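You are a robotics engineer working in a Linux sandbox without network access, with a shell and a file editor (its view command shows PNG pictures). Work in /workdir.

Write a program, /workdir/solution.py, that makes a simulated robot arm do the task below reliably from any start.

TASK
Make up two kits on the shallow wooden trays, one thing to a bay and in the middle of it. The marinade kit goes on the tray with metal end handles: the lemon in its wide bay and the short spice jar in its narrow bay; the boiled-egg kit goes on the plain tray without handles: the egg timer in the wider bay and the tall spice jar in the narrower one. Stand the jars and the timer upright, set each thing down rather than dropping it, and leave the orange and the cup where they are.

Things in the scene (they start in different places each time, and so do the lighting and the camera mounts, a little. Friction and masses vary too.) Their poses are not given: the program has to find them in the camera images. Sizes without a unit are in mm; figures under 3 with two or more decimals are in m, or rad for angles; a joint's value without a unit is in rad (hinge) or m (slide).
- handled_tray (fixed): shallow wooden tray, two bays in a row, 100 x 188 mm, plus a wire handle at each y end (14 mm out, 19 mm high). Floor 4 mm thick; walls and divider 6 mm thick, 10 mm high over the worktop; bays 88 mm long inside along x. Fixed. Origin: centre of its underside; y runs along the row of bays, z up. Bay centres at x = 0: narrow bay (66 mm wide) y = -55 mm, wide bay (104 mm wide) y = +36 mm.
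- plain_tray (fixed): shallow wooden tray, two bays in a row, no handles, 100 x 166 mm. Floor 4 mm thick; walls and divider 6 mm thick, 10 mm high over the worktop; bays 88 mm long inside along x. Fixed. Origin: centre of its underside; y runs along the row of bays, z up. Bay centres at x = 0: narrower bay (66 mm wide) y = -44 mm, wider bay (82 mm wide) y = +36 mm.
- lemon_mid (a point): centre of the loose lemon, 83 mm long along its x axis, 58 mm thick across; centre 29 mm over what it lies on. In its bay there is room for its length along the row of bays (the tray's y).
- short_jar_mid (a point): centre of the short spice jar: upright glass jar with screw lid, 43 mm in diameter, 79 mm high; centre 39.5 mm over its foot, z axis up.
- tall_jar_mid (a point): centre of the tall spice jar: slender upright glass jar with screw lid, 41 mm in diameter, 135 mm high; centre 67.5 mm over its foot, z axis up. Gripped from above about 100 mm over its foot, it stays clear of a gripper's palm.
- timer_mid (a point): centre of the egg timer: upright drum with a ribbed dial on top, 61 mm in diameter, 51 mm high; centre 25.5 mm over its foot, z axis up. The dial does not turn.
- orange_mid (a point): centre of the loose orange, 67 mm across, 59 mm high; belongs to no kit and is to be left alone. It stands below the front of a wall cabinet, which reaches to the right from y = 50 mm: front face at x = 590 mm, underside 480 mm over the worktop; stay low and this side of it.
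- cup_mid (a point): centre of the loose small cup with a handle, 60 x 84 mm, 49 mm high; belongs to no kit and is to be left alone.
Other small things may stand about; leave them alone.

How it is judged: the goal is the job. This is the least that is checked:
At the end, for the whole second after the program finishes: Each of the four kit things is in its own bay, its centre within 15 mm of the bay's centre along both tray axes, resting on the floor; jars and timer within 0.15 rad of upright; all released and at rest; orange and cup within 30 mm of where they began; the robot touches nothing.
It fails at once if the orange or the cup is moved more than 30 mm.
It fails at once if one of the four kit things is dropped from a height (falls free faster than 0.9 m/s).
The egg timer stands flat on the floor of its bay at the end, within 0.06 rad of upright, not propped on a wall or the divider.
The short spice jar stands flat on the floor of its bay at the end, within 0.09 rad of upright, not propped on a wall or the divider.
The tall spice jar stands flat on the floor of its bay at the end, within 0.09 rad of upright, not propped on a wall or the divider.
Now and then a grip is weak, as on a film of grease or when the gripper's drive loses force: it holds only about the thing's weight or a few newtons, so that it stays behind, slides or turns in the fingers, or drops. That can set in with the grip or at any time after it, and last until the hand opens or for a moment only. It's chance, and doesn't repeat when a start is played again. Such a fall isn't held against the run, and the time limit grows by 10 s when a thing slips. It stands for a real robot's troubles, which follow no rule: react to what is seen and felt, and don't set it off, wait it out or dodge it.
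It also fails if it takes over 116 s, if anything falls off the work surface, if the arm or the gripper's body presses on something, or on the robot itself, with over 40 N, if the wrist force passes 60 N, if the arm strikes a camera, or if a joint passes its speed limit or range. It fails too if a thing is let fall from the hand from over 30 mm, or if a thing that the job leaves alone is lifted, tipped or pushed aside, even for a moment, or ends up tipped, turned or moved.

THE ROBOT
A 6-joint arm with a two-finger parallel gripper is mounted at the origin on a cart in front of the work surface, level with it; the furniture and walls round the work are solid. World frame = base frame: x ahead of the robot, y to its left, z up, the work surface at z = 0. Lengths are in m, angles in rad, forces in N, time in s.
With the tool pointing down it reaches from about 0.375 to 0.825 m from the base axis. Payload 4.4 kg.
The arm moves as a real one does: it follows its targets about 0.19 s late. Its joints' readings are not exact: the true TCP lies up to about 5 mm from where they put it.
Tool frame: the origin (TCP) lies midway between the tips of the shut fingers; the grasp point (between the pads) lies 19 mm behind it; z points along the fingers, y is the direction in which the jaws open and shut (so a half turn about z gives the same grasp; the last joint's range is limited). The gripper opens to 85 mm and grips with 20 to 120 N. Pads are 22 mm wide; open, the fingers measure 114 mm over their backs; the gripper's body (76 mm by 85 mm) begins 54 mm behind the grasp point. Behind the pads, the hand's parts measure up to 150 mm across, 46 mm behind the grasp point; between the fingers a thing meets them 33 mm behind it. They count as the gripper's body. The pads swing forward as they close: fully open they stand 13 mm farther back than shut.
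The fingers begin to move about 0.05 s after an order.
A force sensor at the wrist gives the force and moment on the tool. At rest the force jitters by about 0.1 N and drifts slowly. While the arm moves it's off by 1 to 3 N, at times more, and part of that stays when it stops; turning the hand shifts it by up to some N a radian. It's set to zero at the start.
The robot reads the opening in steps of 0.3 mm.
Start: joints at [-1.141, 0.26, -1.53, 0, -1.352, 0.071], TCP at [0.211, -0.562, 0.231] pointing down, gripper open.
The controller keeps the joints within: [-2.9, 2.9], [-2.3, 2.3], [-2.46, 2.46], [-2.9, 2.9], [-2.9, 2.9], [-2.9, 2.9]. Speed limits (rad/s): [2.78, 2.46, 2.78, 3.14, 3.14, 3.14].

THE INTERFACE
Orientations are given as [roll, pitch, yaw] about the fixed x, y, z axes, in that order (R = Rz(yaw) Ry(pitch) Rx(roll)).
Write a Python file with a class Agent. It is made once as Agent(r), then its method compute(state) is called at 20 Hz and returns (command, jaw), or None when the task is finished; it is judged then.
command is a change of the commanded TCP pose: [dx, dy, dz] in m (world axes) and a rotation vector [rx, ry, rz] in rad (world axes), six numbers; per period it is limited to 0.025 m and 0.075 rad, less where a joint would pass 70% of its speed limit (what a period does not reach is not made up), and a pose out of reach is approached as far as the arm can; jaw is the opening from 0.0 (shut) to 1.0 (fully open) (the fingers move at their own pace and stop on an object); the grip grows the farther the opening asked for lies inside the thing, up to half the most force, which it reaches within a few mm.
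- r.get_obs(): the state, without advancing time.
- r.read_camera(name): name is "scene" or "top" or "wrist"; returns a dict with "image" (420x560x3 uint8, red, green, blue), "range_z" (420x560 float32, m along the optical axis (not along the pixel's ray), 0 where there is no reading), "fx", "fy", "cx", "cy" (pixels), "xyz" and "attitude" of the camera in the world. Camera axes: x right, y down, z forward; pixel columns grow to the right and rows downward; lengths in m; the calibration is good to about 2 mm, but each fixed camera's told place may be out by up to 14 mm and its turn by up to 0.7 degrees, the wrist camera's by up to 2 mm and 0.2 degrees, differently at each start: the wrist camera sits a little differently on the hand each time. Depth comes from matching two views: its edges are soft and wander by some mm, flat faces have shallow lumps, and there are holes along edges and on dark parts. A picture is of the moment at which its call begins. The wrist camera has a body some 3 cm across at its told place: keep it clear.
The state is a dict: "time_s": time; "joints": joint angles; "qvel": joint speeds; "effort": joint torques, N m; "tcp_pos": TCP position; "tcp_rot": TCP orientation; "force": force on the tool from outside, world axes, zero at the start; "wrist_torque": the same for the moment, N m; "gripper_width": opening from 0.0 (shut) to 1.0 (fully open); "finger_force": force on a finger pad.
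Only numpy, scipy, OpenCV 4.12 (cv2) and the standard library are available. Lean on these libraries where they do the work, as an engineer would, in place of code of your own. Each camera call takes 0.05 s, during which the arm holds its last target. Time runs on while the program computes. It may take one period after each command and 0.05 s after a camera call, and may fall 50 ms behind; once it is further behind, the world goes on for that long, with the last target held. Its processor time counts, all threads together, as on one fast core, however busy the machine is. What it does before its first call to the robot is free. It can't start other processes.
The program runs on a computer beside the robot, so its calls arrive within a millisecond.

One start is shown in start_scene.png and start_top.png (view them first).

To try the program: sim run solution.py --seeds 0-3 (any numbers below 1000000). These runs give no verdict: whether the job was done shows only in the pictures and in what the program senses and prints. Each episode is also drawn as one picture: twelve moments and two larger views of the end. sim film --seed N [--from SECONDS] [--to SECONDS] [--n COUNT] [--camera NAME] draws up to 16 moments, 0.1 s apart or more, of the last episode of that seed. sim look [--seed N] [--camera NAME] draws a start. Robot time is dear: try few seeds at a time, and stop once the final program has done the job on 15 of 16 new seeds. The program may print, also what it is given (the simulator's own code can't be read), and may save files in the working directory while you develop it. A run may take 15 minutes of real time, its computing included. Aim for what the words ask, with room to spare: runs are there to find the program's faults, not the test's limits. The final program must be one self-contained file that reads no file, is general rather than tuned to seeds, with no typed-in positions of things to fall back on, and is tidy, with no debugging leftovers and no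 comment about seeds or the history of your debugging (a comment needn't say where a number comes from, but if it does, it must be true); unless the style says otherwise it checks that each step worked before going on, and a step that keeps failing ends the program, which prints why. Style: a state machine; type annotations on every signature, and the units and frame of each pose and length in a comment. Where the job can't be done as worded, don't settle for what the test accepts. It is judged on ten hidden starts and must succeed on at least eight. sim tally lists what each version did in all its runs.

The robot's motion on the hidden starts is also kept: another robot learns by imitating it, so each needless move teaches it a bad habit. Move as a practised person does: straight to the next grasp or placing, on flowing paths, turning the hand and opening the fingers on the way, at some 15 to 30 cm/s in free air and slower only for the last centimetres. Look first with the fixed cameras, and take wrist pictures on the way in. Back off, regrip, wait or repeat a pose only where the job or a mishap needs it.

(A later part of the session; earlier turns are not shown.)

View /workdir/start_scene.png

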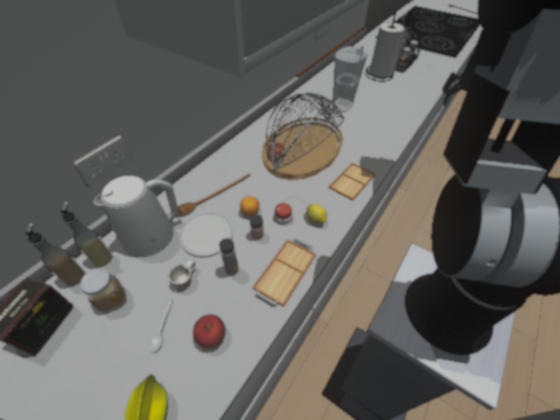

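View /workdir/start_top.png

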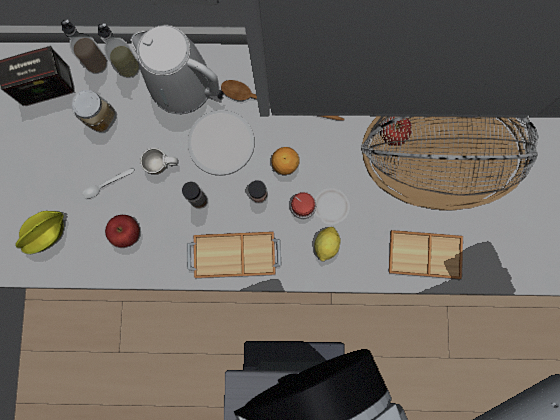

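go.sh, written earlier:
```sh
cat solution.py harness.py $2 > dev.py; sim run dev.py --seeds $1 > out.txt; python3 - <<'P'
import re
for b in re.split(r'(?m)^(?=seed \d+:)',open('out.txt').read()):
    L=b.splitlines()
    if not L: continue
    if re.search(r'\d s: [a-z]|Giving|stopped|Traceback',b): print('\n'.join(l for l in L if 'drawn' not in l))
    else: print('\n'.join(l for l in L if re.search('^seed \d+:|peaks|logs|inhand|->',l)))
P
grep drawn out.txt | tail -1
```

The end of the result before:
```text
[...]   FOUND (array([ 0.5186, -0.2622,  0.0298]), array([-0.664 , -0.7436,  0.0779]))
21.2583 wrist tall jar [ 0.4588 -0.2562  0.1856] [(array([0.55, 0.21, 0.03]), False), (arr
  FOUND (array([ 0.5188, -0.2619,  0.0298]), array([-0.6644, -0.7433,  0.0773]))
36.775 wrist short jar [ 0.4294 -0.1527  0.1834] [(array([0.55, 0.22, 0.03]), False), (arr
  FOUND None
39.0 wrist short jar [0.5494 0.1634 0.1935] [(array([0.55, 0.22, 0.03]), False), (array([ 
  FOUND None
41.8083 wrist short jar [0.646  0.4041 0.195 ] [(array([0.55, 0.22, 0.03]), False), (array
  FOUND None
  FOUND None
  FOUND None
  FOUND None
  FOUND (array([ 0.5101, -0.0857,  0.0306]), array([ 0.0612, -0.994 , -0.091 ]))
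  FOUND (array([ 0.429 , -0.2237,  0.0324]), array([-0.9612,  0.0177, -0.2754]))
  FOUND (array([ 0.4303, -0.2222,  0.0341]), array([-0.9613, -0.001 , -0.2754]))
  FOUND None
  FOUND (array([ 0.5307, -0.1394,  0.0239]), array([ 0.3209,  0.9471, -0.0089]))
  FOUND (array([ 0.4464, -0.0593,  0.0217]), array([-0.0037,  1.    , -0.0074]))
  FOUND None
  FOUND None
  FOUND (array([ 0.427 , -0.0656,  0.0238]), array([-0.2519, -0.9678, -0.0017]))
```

```bash
cd /workdir; cat >> harness.py <<'E'

_B1=Agent
class Agent(_B1):
    mg=None
    def compute(s,st):
        c=super().compute(st)
        if s.clutter is None: return c
        if s.mg is None: s.mg=np.ones(4); s.ref=s.rec.r.read_camera('scene')
        p=s.arm.pose; ld=s.load if s.arm.holding else None
        g=Space(s.clutter,[],s.floor,ld).gaps(p,s.arm.opening)[0]
        oth=[t.solid for t in s.things if t is not s.target and not t.lost and np.linalg.norm((t.solid.centre-p.pos)[:2])>.045]
        g2=Space(s.clutter,oth,s.floor,ld).gaps(p,s.arm.opening)[0]
        s.mg=np.minimum(s.mg,[g[1:-18].min(),g2[1:-18].min(),g[-18:-12].min(),g[-12:-8].min()])
        if c is None:
            print('     -> min gaps mm clutter/things/cabinet/wall',(s.mg*1000).round())
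            a,b=[View(x,p,.085,0.,np.zeros(3)) for x in (s.ref,s.rec.r.read_camera('scene'))]
            out=[]
            for ix in clusters(a,a.height<.12):
                m=a.points[ix].mean(0)
                if len(ix)>100 and s.clutter.distance(m[None])[0]<.03 and -.1<m[1]<.45 and m[0]<.7:
                    f=lambda v:(v.points[(np.linalg.norm(v.points[:,:2]-m[:2],axis=1)<.055)&(v.height>.028)&(v.height<.08)]).mean(0)
                    out.append((m[:2].round(2).tolist(),round(float(np.linalg.norm(f(a)-f(b)))*1000,1)))
            print('     -> bystanders moved mm',out)
        return c
E
rm logs/*; sh go.sh 30,31,34,35 top.py 2>/dev/null | cut -c1-150
```

```text
seed 30: ran (42.33 s, 0.62 s of it while the program computed)
  peaks (forces smoothed over 0.04 s; joint_speed as a share of its limit): {'wrist_N': 28.77, 'joint_speed': 0.55}
  printed:
    /workdir/logs/1799223661160955556.pkl
    0.00 REACH short jar c=[ 0.43  -0.073  0.04 ] ax=[0. 0. 1.] tcp=[ 0.211 -0.561  0.231] yaw=[ 3.14  0.   -1.21] w=0.0851 ff=0
    3.71 LIFT short jar c=[ 0.433 -0.072  0.041] ax=[0. 0. 1.] tcp=[ 0.434 -0.073  0.037] yaw=[-3.14 -0.   -1.57] w=0.0424 ff=13
    5.86 RELEASE short jar c=[0.415 0.082 0.044] ax=[-0.  0.  1.] tcp=[0.415 0.082 0.04 ] yaw=[-3.14 -0.   -1.57] w=0.0427 ff=10
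    6.11 REACH lemon c=[0.549 0.091 0.028] ax=[-1.    0.05  0.  ] tcp=[0.414 0.082 0.038] yaw=[-3.14 -0.   -1.57] w=0.0699 ff=0
    9.88 LIFT lemon c=[0.553 0.097 0.032] ax=[-0.95 -0.33  0.  ] tcp=[0.553 0.097 0.016] yaw=[-3.14 -0.    0.33] w=0.0561 ff=11
    12.43 RELEASE lemon c=[0.417 0.175 0.035] ax=[ 0.02 -1.    0.  ] tcp=[0.417 0.175 0.02 ] yaw=[-3.14 -0.    1.59] w=0.0558 ff=19
    12.68 REACH egg timer c=[0.552 0.213 0.025] ax=[0. 0. 1.] tcp=[0.418 0.176 0.019] yaw=[-3.14 -0.    1.6 ] w=0.0818 ff=0
    15.13 LIFT egg timer c=[0.555 0.207 0.026] ax=[0. 0. 1.] tcp=[0.555 0.207 0.01 ] yaw=[-3.14 -0.    1.57] w=0.0579 ff=7
       TIP egg timer [ 0.4852 -0.135   0.043 ] [-0.2988 -0.8137  0.4985]
    18.53 RELEASE egg timer c=[ 0.485 -0.135  0.043] ax=[-0.3  -0.81  0.5 ] tcp=[ 0.49  -0.122  0.035] yaw=[-3.14 -1.05  1.22] w=0.0558 ff=64
         -> egg timer err [50. 98. 10.] axis [-0.3  -0.81  0.5 ] False True
    18.78 SEARCH egg timer c=[ 0.485 -0.135  0.043] ax=[-0.3  -0.81  0.5 ] tcp=[ 0.49  -0.122  0.035] yaw=[-3.14 -1.05  1.22] w=0.0818 ff=0
    20.28 REACH egg timer c=[ 0.467 -0.151  0.029] ax=[-0.28 -0.96 -0.08] tcp=[ 0.481 -0.154  0.1  ] yaw=[-3.13 -0.81  1.2 ] w=0.0851 ff=0
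    22.71 LIFT egg timer c=[ 0.468 -0.152  0.029] ax=[-0.28 -0.95 -0.1 ] tcp=[ 0.468 -0.152  0.017] yaw=[-3.14 -0.87  1.28] w=0.0549 ff=7
    25.76 RELEASE egg timer c=[ 0.436 -0.233  0.031] ax=[0. 0. 1.] tcp=[ 0.43  -0.243  0.031] yaw=[-3.14  0.8   1.02] w=0.0546 ff=17
    26.01 REACH tall jar c=[ 0.528 -0.025  0.068] ax=[0. 0. 1.] tcp=[ 0.43  -0.243  0.03 ] yaw=[-3.14  0.8   1.02] w=0.0809 ff=0
    28.41 LIFT tall jar c=[ 0.528 -0.024  0.069] ax=[0. 0. 1.] tcp=[ 0.531 -0.023  0.096] yaw=[ 3.14 -0.12  0.79] w=0.0409 ff=6
       TIP tall jar [0.4819 0.003  0.0738] [-0.2222 -0.3714  0.9015]
    30.91 RELEASE tall jar c=[0.482 0.003 0.074] ax=[-0.22 -0.37  0.9 ] tcp=[ 0.477 -0.005  0.099] yaw=[-3.14 -0.57  1.03] w=0.0397 ff=60
         -> tall jar err [ 54. 314.   0.] axis [-0.22 -0.37  0.9 ] False True
    31.16 SEARCH tall jar c=[0.482 0.003 0.074] ax=[-0.22 -0.37  0.9 ] tcp=[ 0.477 -0.005  0.099] yaw=[-3.14 -0.57  1.03] w=0.0672 ff=0
    32.96 REACH tall jar c=[ 0.454 -0.047  0.022] ax=[-0.48 -0.87 -0.01] tcp=[ 0.481 -0.001  0.181] yaw=[ 3.14 -0.01  1.03] w=0.0720 ff=0
    35.73 LIFT tall jar c=[ 0.453 -0.047  0.021] ax=[-0.49 -0.87 -0.01] tcp=[ 0.435 -0.079  0.016] yaw=[-3.14 -0.78  1.06] w=0.0403 ff=10
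    38.92 RELEASE tall jar c=[ 0.429 -0.312  0.075] ax=[-0.  0.  1.] tcp=[ 0.428 -0.316  0.112] yaw=[3.14 0.8  1.32] w=0.0403 ff=18
    40.92 DONE tall jar c=[ 0.429 -0.313  0.073] ax=[0. 0. 1.] tcp=[ 0.428 -0.315  0.182] yaw=[3.14 0.   1.33] w=0.0720 ff=0
         -> lemon err [0. 0. 0.] axis [ 0.03 -1.    0.  ] True False
         -> short jar err [-6. -7. -3.] axis [0. 0. 1.] True False
         -> egg timer err [-4. -2. -3.] axis [0. 0. 1.] True False
         -> tall jar err [ 0. -2. -2.] axis [0. 0. 1.] True False
    Both kits are made up after 40.9 s.
         -> min gaps mm clutter/things/cabinet/wall [33. 15.  9. 19.]
         -> bystanders moved mm [([0.46, 0.41], 0.4), ([0.62, 0.34], 2.2), ([0.64, 0.04], 0.4)]
seed 31: ran (25.12 s, 0.72 s of it while the program computed)
  peaks (forces smoothed over 0.04 s; joint_speed as a share of its limit): {'wrist_N': 28.2, 'joint_speed': 0.5}
  printed:
    /workdir/logs/1799223661177341151.pkl
    0.00 REACH egg timer c=[ 0.433 -0.064  0.025] ax=[0. 0. 1.] tcp=[ 0.211 -0.561  0.231] yaw=[-3.14  0.   -1.21] w=0.0851 ff=0
    4.03 LIFT egg timer c=[ 0.425 -0.067  0.026] ax=[0. 0. 1.] tcp=[ 0.425 -0.067  0.012] yaw=[-3.14 -0.   -0.79] w=0.0579 ff=8
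       TIP egg timer [ 0.4451 -0.1537  0.0433] [-0.2264  0.8368  0.4985]
    7.33 RELEASE egg timer c=[ 0.445 -0.154  0.044] ax=[-0.23  0.84  0.5 ] tcp=[ 0.448 -0.166  0.037] yaw=[ 3.14 -1.05 -1.3 ] w=0.0552 ff=64
         -> egg timer err [  18. -317.   14.] axis [-0.23  0.84  0.5 ] False True
    7.58 SEARCH egg timer c=[ 0.445 -0.154  0.044] ax=[-0.23  0.84  0.5 ] tcp=[ 0.448 -0.166  0.037] yaw=[ 3.14 -1.05 -1.31] w=0.0815 ff=0
    8.53 REACH egg timer c=[ 0.428 -0.139  0.031] ax=[-0.32  0.95 -0.06] tcp=[ 0.45  -0.165  0.039] yaw=[-3.14 -1.05 -1.31] w=0.0851 ff=0
    11.14 LIFT egg timer c=[ 0.429 -0.139  0.031] ax=[-0.32  0.94 -0.11] tcp=[ 0.431 -0.145  0.022] yaw=[ 3.14 -1.08 -1.24] w=0.0567 ff=7
    14.39 RELEASE egg timer c=[0.427 0.163 0.033] ax=[-0.  0.  1.] tcp=[0.424 0.173 0.027] yaw=[-3.14  0.6  -1.24] w=0.0561 ff=16
    14.64 REACH short jar c=[0.539 0.081 0.04 ] ax=[0. 0. 1.] tcp=[0.424 0.173 0.026] yaw=[-3.14  0.6  -1.24] w=0.0821 ff=0
    16.87 LIFT short jar c=[0.54  0.084 0.042] ax=[0. 0. 1.] tcp=[0.542 0.084 0.039] yaw=[-3.14 -0.   -1.05] w=0.0424 ff=14
    17.3 s: the grip on the short jar does not hold.
    18.07 RELEASE short jar c=[0.538 0.083 0.042] ax=[0.01 0.   1.  ] tcp=[0.538 0.083 0.053] yaw=[ 3.13 -0.   -1.05] w=0.0424 ff=16
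         -> short jar err [111. 441.  -5.] axis [0. 0. 1.] False False
    18.32 REACH short jar c=[0.535 0.081 0.042] ax=[0. 0. 1.] tcp=[0.537 0.083 0.052] yaw=[ 3.13  0.   -1.05] w=0.0696 ff=0
    19.42 LIFT short jar c=[0.535 0.081 0.042] ax=[0. 0. 1.] tcp=[0.536 0.081 0.037] yaw=[ 3.14 -0.   -1.05] w=0.0424 ff=14
       TIP short jar [ 0.4871 -0.1344  0.049 ] [0.6405 0.0819 0.7636]
    23.02 RELEASE short jar c=[ 0.487 -0.135  0.049] ax=[0.64 0.08 0.76] tcp=[ 0.484 -0.135  0.045] yaw=[-3.14  0.7   0.13] w=0.0415 ff=61
         -> short jar err [ 63. 225.   2.] axis [0.64 0.08 0.76] False True
    23.27 SEARCH short jar c=[ 0.487 -0.135  0.049] ax=[0.64 0.08 0.76] tcp=[ 0.484 -0.135  0.045] yaw=[-3.14  0.7   0.13] w=0.0690 ff=0
    Giving up at 23.6 s: there is no clear way up for the hand.
         -> min gaps mm clutter/things/cabinet/wall [32. 13. -6. 11.]
         -> bystanders moved mm [([0.45, 0.4], 0.8), ([0.64, 0.34], 0.7), ([0.63, 0.02], 1.8)]
seed 34: ran (62.85 s, 2.15 s of it while the program computed)
  peaks (forces smoothed over 0.04 s; joint_speed as a share of its limit): {'wrist_N': 25.53, 'joint_speed': 0.54}
  printed:
    /workdir/logs/1799223661424977890.pkl
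    0.00 REACH short jar c=[ 0.431 -0.061  0.04 ] ax=[0. 0. 1.] tcp=[ 0.211 -0.561  0.231] yaw=[ 3.14  0.   -1.21] w=0.0851 ff=0
    3.79 LIFT short jar c=[ 0.443 -0.055  0.042] ax=[0. 0. 1.] tcp=[ 0.443 -0.056  0.038] yaw=[-3.14 -0.   -1.57] w=0.0424 ff=13
       TIP short jar [ 0.4572 -0.0926  0.0489] [ 0.0895 -0.6389  0.7641]
    6.44 RELEASE short jar c=[ 0.456 -0.092  0.049] ax=[ 0.09 -0.64  0.76] tcp=[ 0.456 -0.09   0.045] yaw=[ 3.14  0.7  -1.43] w=0.0418 ff=61
         -> short jar err [  42. -198.    5.] axis [ 0.09 -0.64  0.76] False True
    6.69 SEARCH short jar c=[ 0.456 -0.092  0.049] ax=[ 0.09 -0.64  0.76] tcp=[ 0.456 -0.09   0.045] yaw=[ 3.14  0.7  -1.43] w=0.0690 ff=0
    8.54 REACH short jar c=[ 0.46  -0.123  0.025] ax=[ 0.14 -0.99 -0.  ] tcp=[ 0.438 -0.105  0.114] yaw=[ 3.13  0.2  -1.45] w=0.0741 ff=0
    11.34 LIFT short jar c=[ 0.46  -0.123  0.025] ax=[ 0.14 -0.99 -0.  ] tcp=[ 0.461 -0.133  0.018] yaw=[ 3.14  0.78 -1.44] w=0.0424 ff=10
    14.54 RELEASE short jar c=[0.414 0.104 0.044] ax=[-0.  0.  1.] tcp=[0.413 0.097 0.053] yaw=[-3.14 -0.8  -1.7 ] w=0.0421 ff=17
    14.79 REACH tall jar c=[0.533 0.102 0.068] ax=[0. 0. 1.] tcp=[0.413 0.097 0.051] yaw=[ 3.14 -0.8  -1.7 ] w=0.0696 ff=0
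    17.30 LIFT tall jar c=[0.536 0.097 0.071] ax=[0. 0. 1.] tcp=[0.537 0.096 0.095] yaw=[-3.14 -0.   -1.83] w=0.0406 ff=13
       TIP tall jar [ 0.4914 -0.1584  0.0754] [-0.133  -0.4142  0.9004]
    20.25 RELEASE tall jar c=[ 0.493 -0.16   0.077] ax=[-0.13 -0.41  0.9 ] tcp=[ 0.49  -0.17   0.099] yaw=[-3.14  0.45 -1.88] w=0.0397 ff=60
         -> tall jar err [ 69. 155.   1.] axis [-0.13 -0.41  0.9 ] False True
    20.50 SEARCH tall jar c=[ 0.493 -0.16   0.077] ax=[-0.13 -0.41  0.9 ] tcp=[ 0.489 -0.169  0.098] yaw=[-3.14  0.45 -1.88] w=0.0672 ff=0
    22.30 REACH lemon c=[ 0.525 -0.013  0.028] ax=[-0.98 -0.22  0.  ] tcp=[ 0.474 -0.162  0.185] yaw=[-3.14  0.   -1.89] w=0.0720 ff=0
    26.21 LIFT lemon c=[ 0.522 -0.013  0.033] ax=[-0.98 -0.21  0.  ] tcp=[ 0.522 -0.014  0.017] yaw=[ 3.14 -0.    0.21] w=0.0561 ff=10
    29.01 RELEASE lemon c=[0.413 0.189 0.037] ax=[ 0.05 -1.    0.  ] tcp=[0.413 0.189 0.021] yaw=[-3.14 -0.    1.62] w=0.0558 ff=17
    29.26 REACH egg timer c=[0.545 0.224 0.025] ax=[0. 0. 1.] tcp=[0.414 0.189 0.021] yaw=[-3.14 -0.    1.62] w=0.0818 ff=0
    31.71 LIFT egg timer c=[0.547 0.222 0.028] ax=[0. 0. 1.] tcp=[0.548 0.222 0.013] yaw=[-3.14 -0.    1.57] w=0.0579 ff=9
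       TIP egg timer [ 0.4763 -0.0779  0.0442] [0.8583 0.13   0.4964]
    35.36 RELEASE egg timer c=[ 0.476 -0.078  0.045] ax=[0.86 0.13 0.5 ] tcp=[ 0.464 -0.08   0.038] yaw=[-3.14  1.05  0.15] w=0.0552 ff=63
         -> egg timer err [ 61. 157.  11.] axis [0.86 0.13 0.5 ] False True
    35.61 SEARCH egg timer c=[ 0.476 -0.078  0.045] ax=[0.86 0.13 0.5 ] tcp=[ 0.464 -0.08   0.038] yaw=[-3.14  1.05  0.15] w=0.0815 ff=0
    37.76 REACH egg timer c=[ 0.498 -0.09   0.032] ax=[ 0.97  0.22 -0.08] tcp=[ 0.454 -0.078  0.071] yaw=[3.14 0.35 0.16] w=0.0851 ff=0
    40.92 LIFT egg timer c=[ 0.498 -0.089  0.032] ax=[ 0.97  0.22 -0.08] tcp=[ 0.503 -0.089  0.018] yaw=[3.14 0.65 0.23] w=0.0549 ff=6
    44.57 RELEASE egg timer c=[ 0.414 -0.235  0.029] ax=[ 0. -0.  1.] tcp=[ 0.421 -0.223  0.035] yaw=[-3.14 -1.    1.01] w=0.0543 ff=16
    44.82 REACH tall jar c=[ 0.525 -0.235  0.025] ax=[-0.43 -0.9  -0.  ] tcp=[ 0.421 -0.224  0.034] yaw=[-3.14 -1.    1.01] w=0.0806 ff=0
    48.23 LIFT tall jar c=[ 0.525 -0.238  0.024] ax=[-0.43 -0.9   0.  ] tcp=[ 0.526 -0.236  0.009] yaw=[-3.14 -0.12  1.13] w=0.0403 ff=10
    50.77 RELEASE tall jar c=[ 0.481 -0.141  0.024] ax=[ 0.62 -0.78  0.  ] tcp=[ 0.479 -0.14   0.008] yaw=[ 3.14 -0.12  2.24] w=0.0403 ff=19
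         -> tall jar err [ 57. 174. -53.] axis [ 0.62 -0.78  0.  ] False True
    51.02 SEARCH tall jar c=[ 0.482 -0.141  0.023] ax=[ 0.62 -0.78  0.  ] tcp=[ 0.48  -0.139  0.008] yaw=[ 3.14 -0.12  2.24] w=0.0678 ff=0
    52.23 REACH tall jar c=[ 0.481 -0.14   0.024] ax=[ 0.62 -0.78 -0.  ] tcp=[ 0.477 -0.142  0.079] yaw=[ 3.14 -0.09  2.24] w=0.0720 ff=0
    55.02 LIFT tall jar c=[ 0.482 -0.142  0.023] ax=[ 0.62 -0.78  0.  ] tcp=[ 0.505 -0.173  0.014] yaw=[-3.14 -0.37  2.24] w=0.0403 ff=10
    58.95 RELEASE tall jar c=[ 0.428 -0.314  0.077] ax=[-0. -0.  1.] tcp=[ 0.423 -0.321  0.116] yaw=[3.14 1.2  0.93] w=0.0400 ff=18
    61.45 DONE tall jar c=[ 0.427 -0.316  0.075] ax=[0. 0. 1.] tcp=[ 0.423 -0.32   0.183] yaw=[ 3.14 -0.    0.94] w=0.0720 ff=0
         -> lemon err [ 0. -1.  0.] axis [ 0.03 -1.    0.  ] True False
         -> short jar err [-4.  3. -1.] axis [0. 0. 1.] True False
         -> egg timer err [-4. -2. -3.] axis [0. 0. 1.] True False
         -> tall jar err [-2. -3. -2.] axis [0. 0. 1.] True False
    Both kits are made up after 61.5 s.
         -> min gaps mm clutter/things/cabinet/wall [-13. -13.  -2.  28.]
         -> bystanders moved mm [([0.45, 0.41], 0.5), ([0.63, 0.34], 1.7), ([0.63, 0.04], 4.5)]
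seed 35: ran (54.08 s, 1.32 s of it while the program computed)
  peaks (forces smoothed over 0.04 s; joint_speed as a share of its limit): {'wrist_N': 19.86, 'joint_speed': 0.53}
  printed:
    /workdir/logs/1799223661342045056.pkl
    0.00 REACH tall jar c=[ 0.446 -0.063  0.068] ax=[0. 0. 1.] tcp=[ 0.211 -0.561  0.231] yaw=[-3.14  0.   -1.21] w=0.0851 ff=0
    3.81 LIFT tall jar c=[ 0.44  -0.058  0.067] ax=[0. 0. 1.] tcp=[ 0.44  -0.058  0.091] yaw=[-3.14 -0.   -1.05] w=0.0406 ff=14
       TIP tall jar [ 0.5276 -0.1604  0.0719] [-0.4282  0.0698  0.901 ]
    6.71 RELEASE tall jar c=[ 0.528 -0.161  0.073] ax=[-0.43  0.07  0.9 ] tcp=[ 0.518 -0.159  0.095] yaw=[ 3.14 -0.45 -0.16] w=0.0397 ff=60
         -> tall jar err [ 111. -259.    1.] axis [-0.43  0.07  0.9 ] False True
    6.96 SEARCH tall jar c=[ 0.528 -0.161  0.073] ax=[-0.43  0.07  0.9 ] tcp=[ 0.518 -0.159  0.095] yaw=[ 3.14 -0.45 -0.16] w=0.0672 ff=0
    8.51 REACH lemon c=[ 0.521 -0.035  0.028] ax=[-0.89 -0.45  0.  ] tcp=[ 0.487 -0.161  0.167] yaw=[-3.14 -0.01 -0.17] w=0.0720 ff=0
    10.87 LIFT lemon c=[ 0.527 -0.037  0.031] ax=[-0.91 -0.41  0.  ] tcp=[ 0.527 -0.038  0.015] yaw=[ 3.14 -0.    0.43] w=0.0561 ff=9
    13.72 RELEASE lemon c=[ 0.401 -0.267  0.034] ax=[ 0.14 -0.99  0.  ] tcp=[ 0.401 -0.267  0.018] yaw=[3.14 0.   1.71] w=0.0558 ff=16
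    13.97 REACH tall jar c=[ 0.472 -0.154  0.021] ax=[-0.99  0.14 -0.01] tcp=[ 0.401 -0.267  0.017] yaw=[ 3.14 -0.    1.71] w=0.0818 ff=0
    17.20 LIFT tall jar c=[ 0.473 -0.155  0.021] ax=[-0.99  0.14 -0.01] tcp=[ 0.435 -0.15   0.01 ] yaw=[-3.14 -0.18 -0.14] w=0.0403 ff=11
    17.8 s: the tall jar has moved in the fingers.
    20.50 RELEASE tall jar c=[0.42  0.096 0.075] ax=[0. 0. 1.] tcp=[0.414 0.1   0.111] yaw=[ 3.14  1.28 -0.63] w=0.0400 ff=18
    20.75 REACH egg timer c=[0.537 0.214 0.025] ax=[0. 0. 1.] tcp=[0.414 0.1   0.11 ] yaw=[ 3.14  1.28 -0.63] w=0.0678 ff=0
    24.23 LIFT egg timer c=[0.542 0.215 0.025] ax=[0. 0. 1.] tcp=[0.542 0.215 0.01 ] yaw=[-3.14 -0.    0.  ] w=0.0573 ff=7
       TIP egg timer [ 0.4455 -0.1123  0.0418] [-0.2847 -0.8188  0.4985]
    28.23 RELEASE egg timer c=[ 0.445 -0.112  0.042] ax=[-0.28 -0.82  0.5 ] tcp=[ 0.449 -0.1    0.035] yaw=[-3.14 -1.05  1.24] w=0.0549 ff=63
         -> egg timer err [  31. -289.    9.] axis [-0.28 -0.82  0.5 ] False True
    28.48 SEARCH egg timer c=[ 0.445 -0.112  0.042] ax=[-0.28 -0.82  0.5 ] tcp=[ 0.449 -0.1    0.035] yaw=[-3.14 -1.05  1.24] w=0.0812 ff=0
    29.98 REACH egg timer c=[ 0.448 -0.136  0.028] ax=[-0.42 -0.9  -0.11] tcp=[ 0.443 -0.133  0.099] yaw=[-3.12 -0.81  1.21] w=0.0851 ff=0
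    32.30 LIFT egg timer c=[ 0.448 -0.137  0.028] ax=[-0.42 -0.9  -0.1 ] tcp=[ 0.447 -0.141  0.014] yaw=[-3.14 -0.67  1.14] w=0.0555 ff=6
    35.90 RELEASE egg timer c=[0.416 0.178 0.031] ax=[-0. -0.  1.] tcp=[0.414 0.164 0.037] yaw=[3.14 1.   1.4 ] w=0.0549 ff=16
    36.15 REACH short jar c=[0.551 0.1   0.04 ] ax=[0. 0. 1.] tcp=[0.413 0.163 0.035] yaw=[3.14 1.   1.4 ] w=0.0812 ff=0
    39.25 LIFT short jar c=[0.549 0.098 0.04 ] ax=[0. 0. 1.] tcp=[0.55  0.098 0.035] yaw=[ 3.14 -0.    1.05] w=0.0424 ff=14
       TIP short jar [ 0.5197 -0.1266  0.0466] [0.4662 0.4458 0.7641]
    42.10 RELEASE short jar c=[ 0.52  -0.127  0.047] ax=[0.47 0.45 0.76] tcp=[ 0.517 -0.129  0.044] yaw=[-3.14  0.7   0.76] w=0.0418 ff=61
         -> short jar err [107. 229.   2.] axis [0.47 0.45 0.76] False True
    42.35 SEARCH short jar c=[ 0.52  -0.127  0.047] ax=[0.47 0.45 0.76] tcp=[ 0.517 -0.129  0.044] yaw=[-3.14  0.7   0.76] w=0.0690 ff=0
    44.20 REACH short jar c=[ 0.544 -0.107  0.023] ax=[ 0.73  0.68 -0.01] tcp=[ 0.474 -0.116  0.098] yaw=[-3.13  0.16  0.77] w=0.0741 ff=0
    46.92 LIFT short jar c=[ 0.544 -0.107  0.023] ax=[ 0.73  0.68 -0.01] tcp=[ 0.553 -0.099  0.012] yaw=[-3.14  0.38  0.75] w=0.0424 ff=10
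    50.33 RELEASE short jar c=[ 0.412 -0.355  0.043] ax=[-0. -0.  1.] tcp=[ 0.42  -0.348  0.055] yaw=[-3.14 -1.21  0.74] w=0.0421 ff=17
    52.67 DONE short jar c=[ 0.412 -0.358  0.044] ax=[0. 0. 1.] tcp=[ 0.419 -0.351  0.116] yaw=[-3.14 -0.    0.74] w=0.0741 ff=0
         -> lemon err [ 0. -3.  1.] axis [ 0.13 -0.99  0.  ] True False
         -> short jar err [-1. -2. -1.] axis [0. 0. 1.] True False
         -> egg timer err [ 1. -2. -3.] axis [0. 0. 1.] True False
         -> tall jar err [-2. -6. -1.] axis [0. 0. 1.] True False
    Both kits are made up after 52.7 s.
         -> min gaps mm clutter/things/cabinet/wall [ 8.  8.  1. 11.]
         -> bystanders moved mm [([0.45, 0.39], 0.7), ([0.63, 0.31], 1.3), ([0.64, 0.03], 1.0)]
4 run
seed 35 drawn, picture: /workdir/pics/film_47_35.png
```

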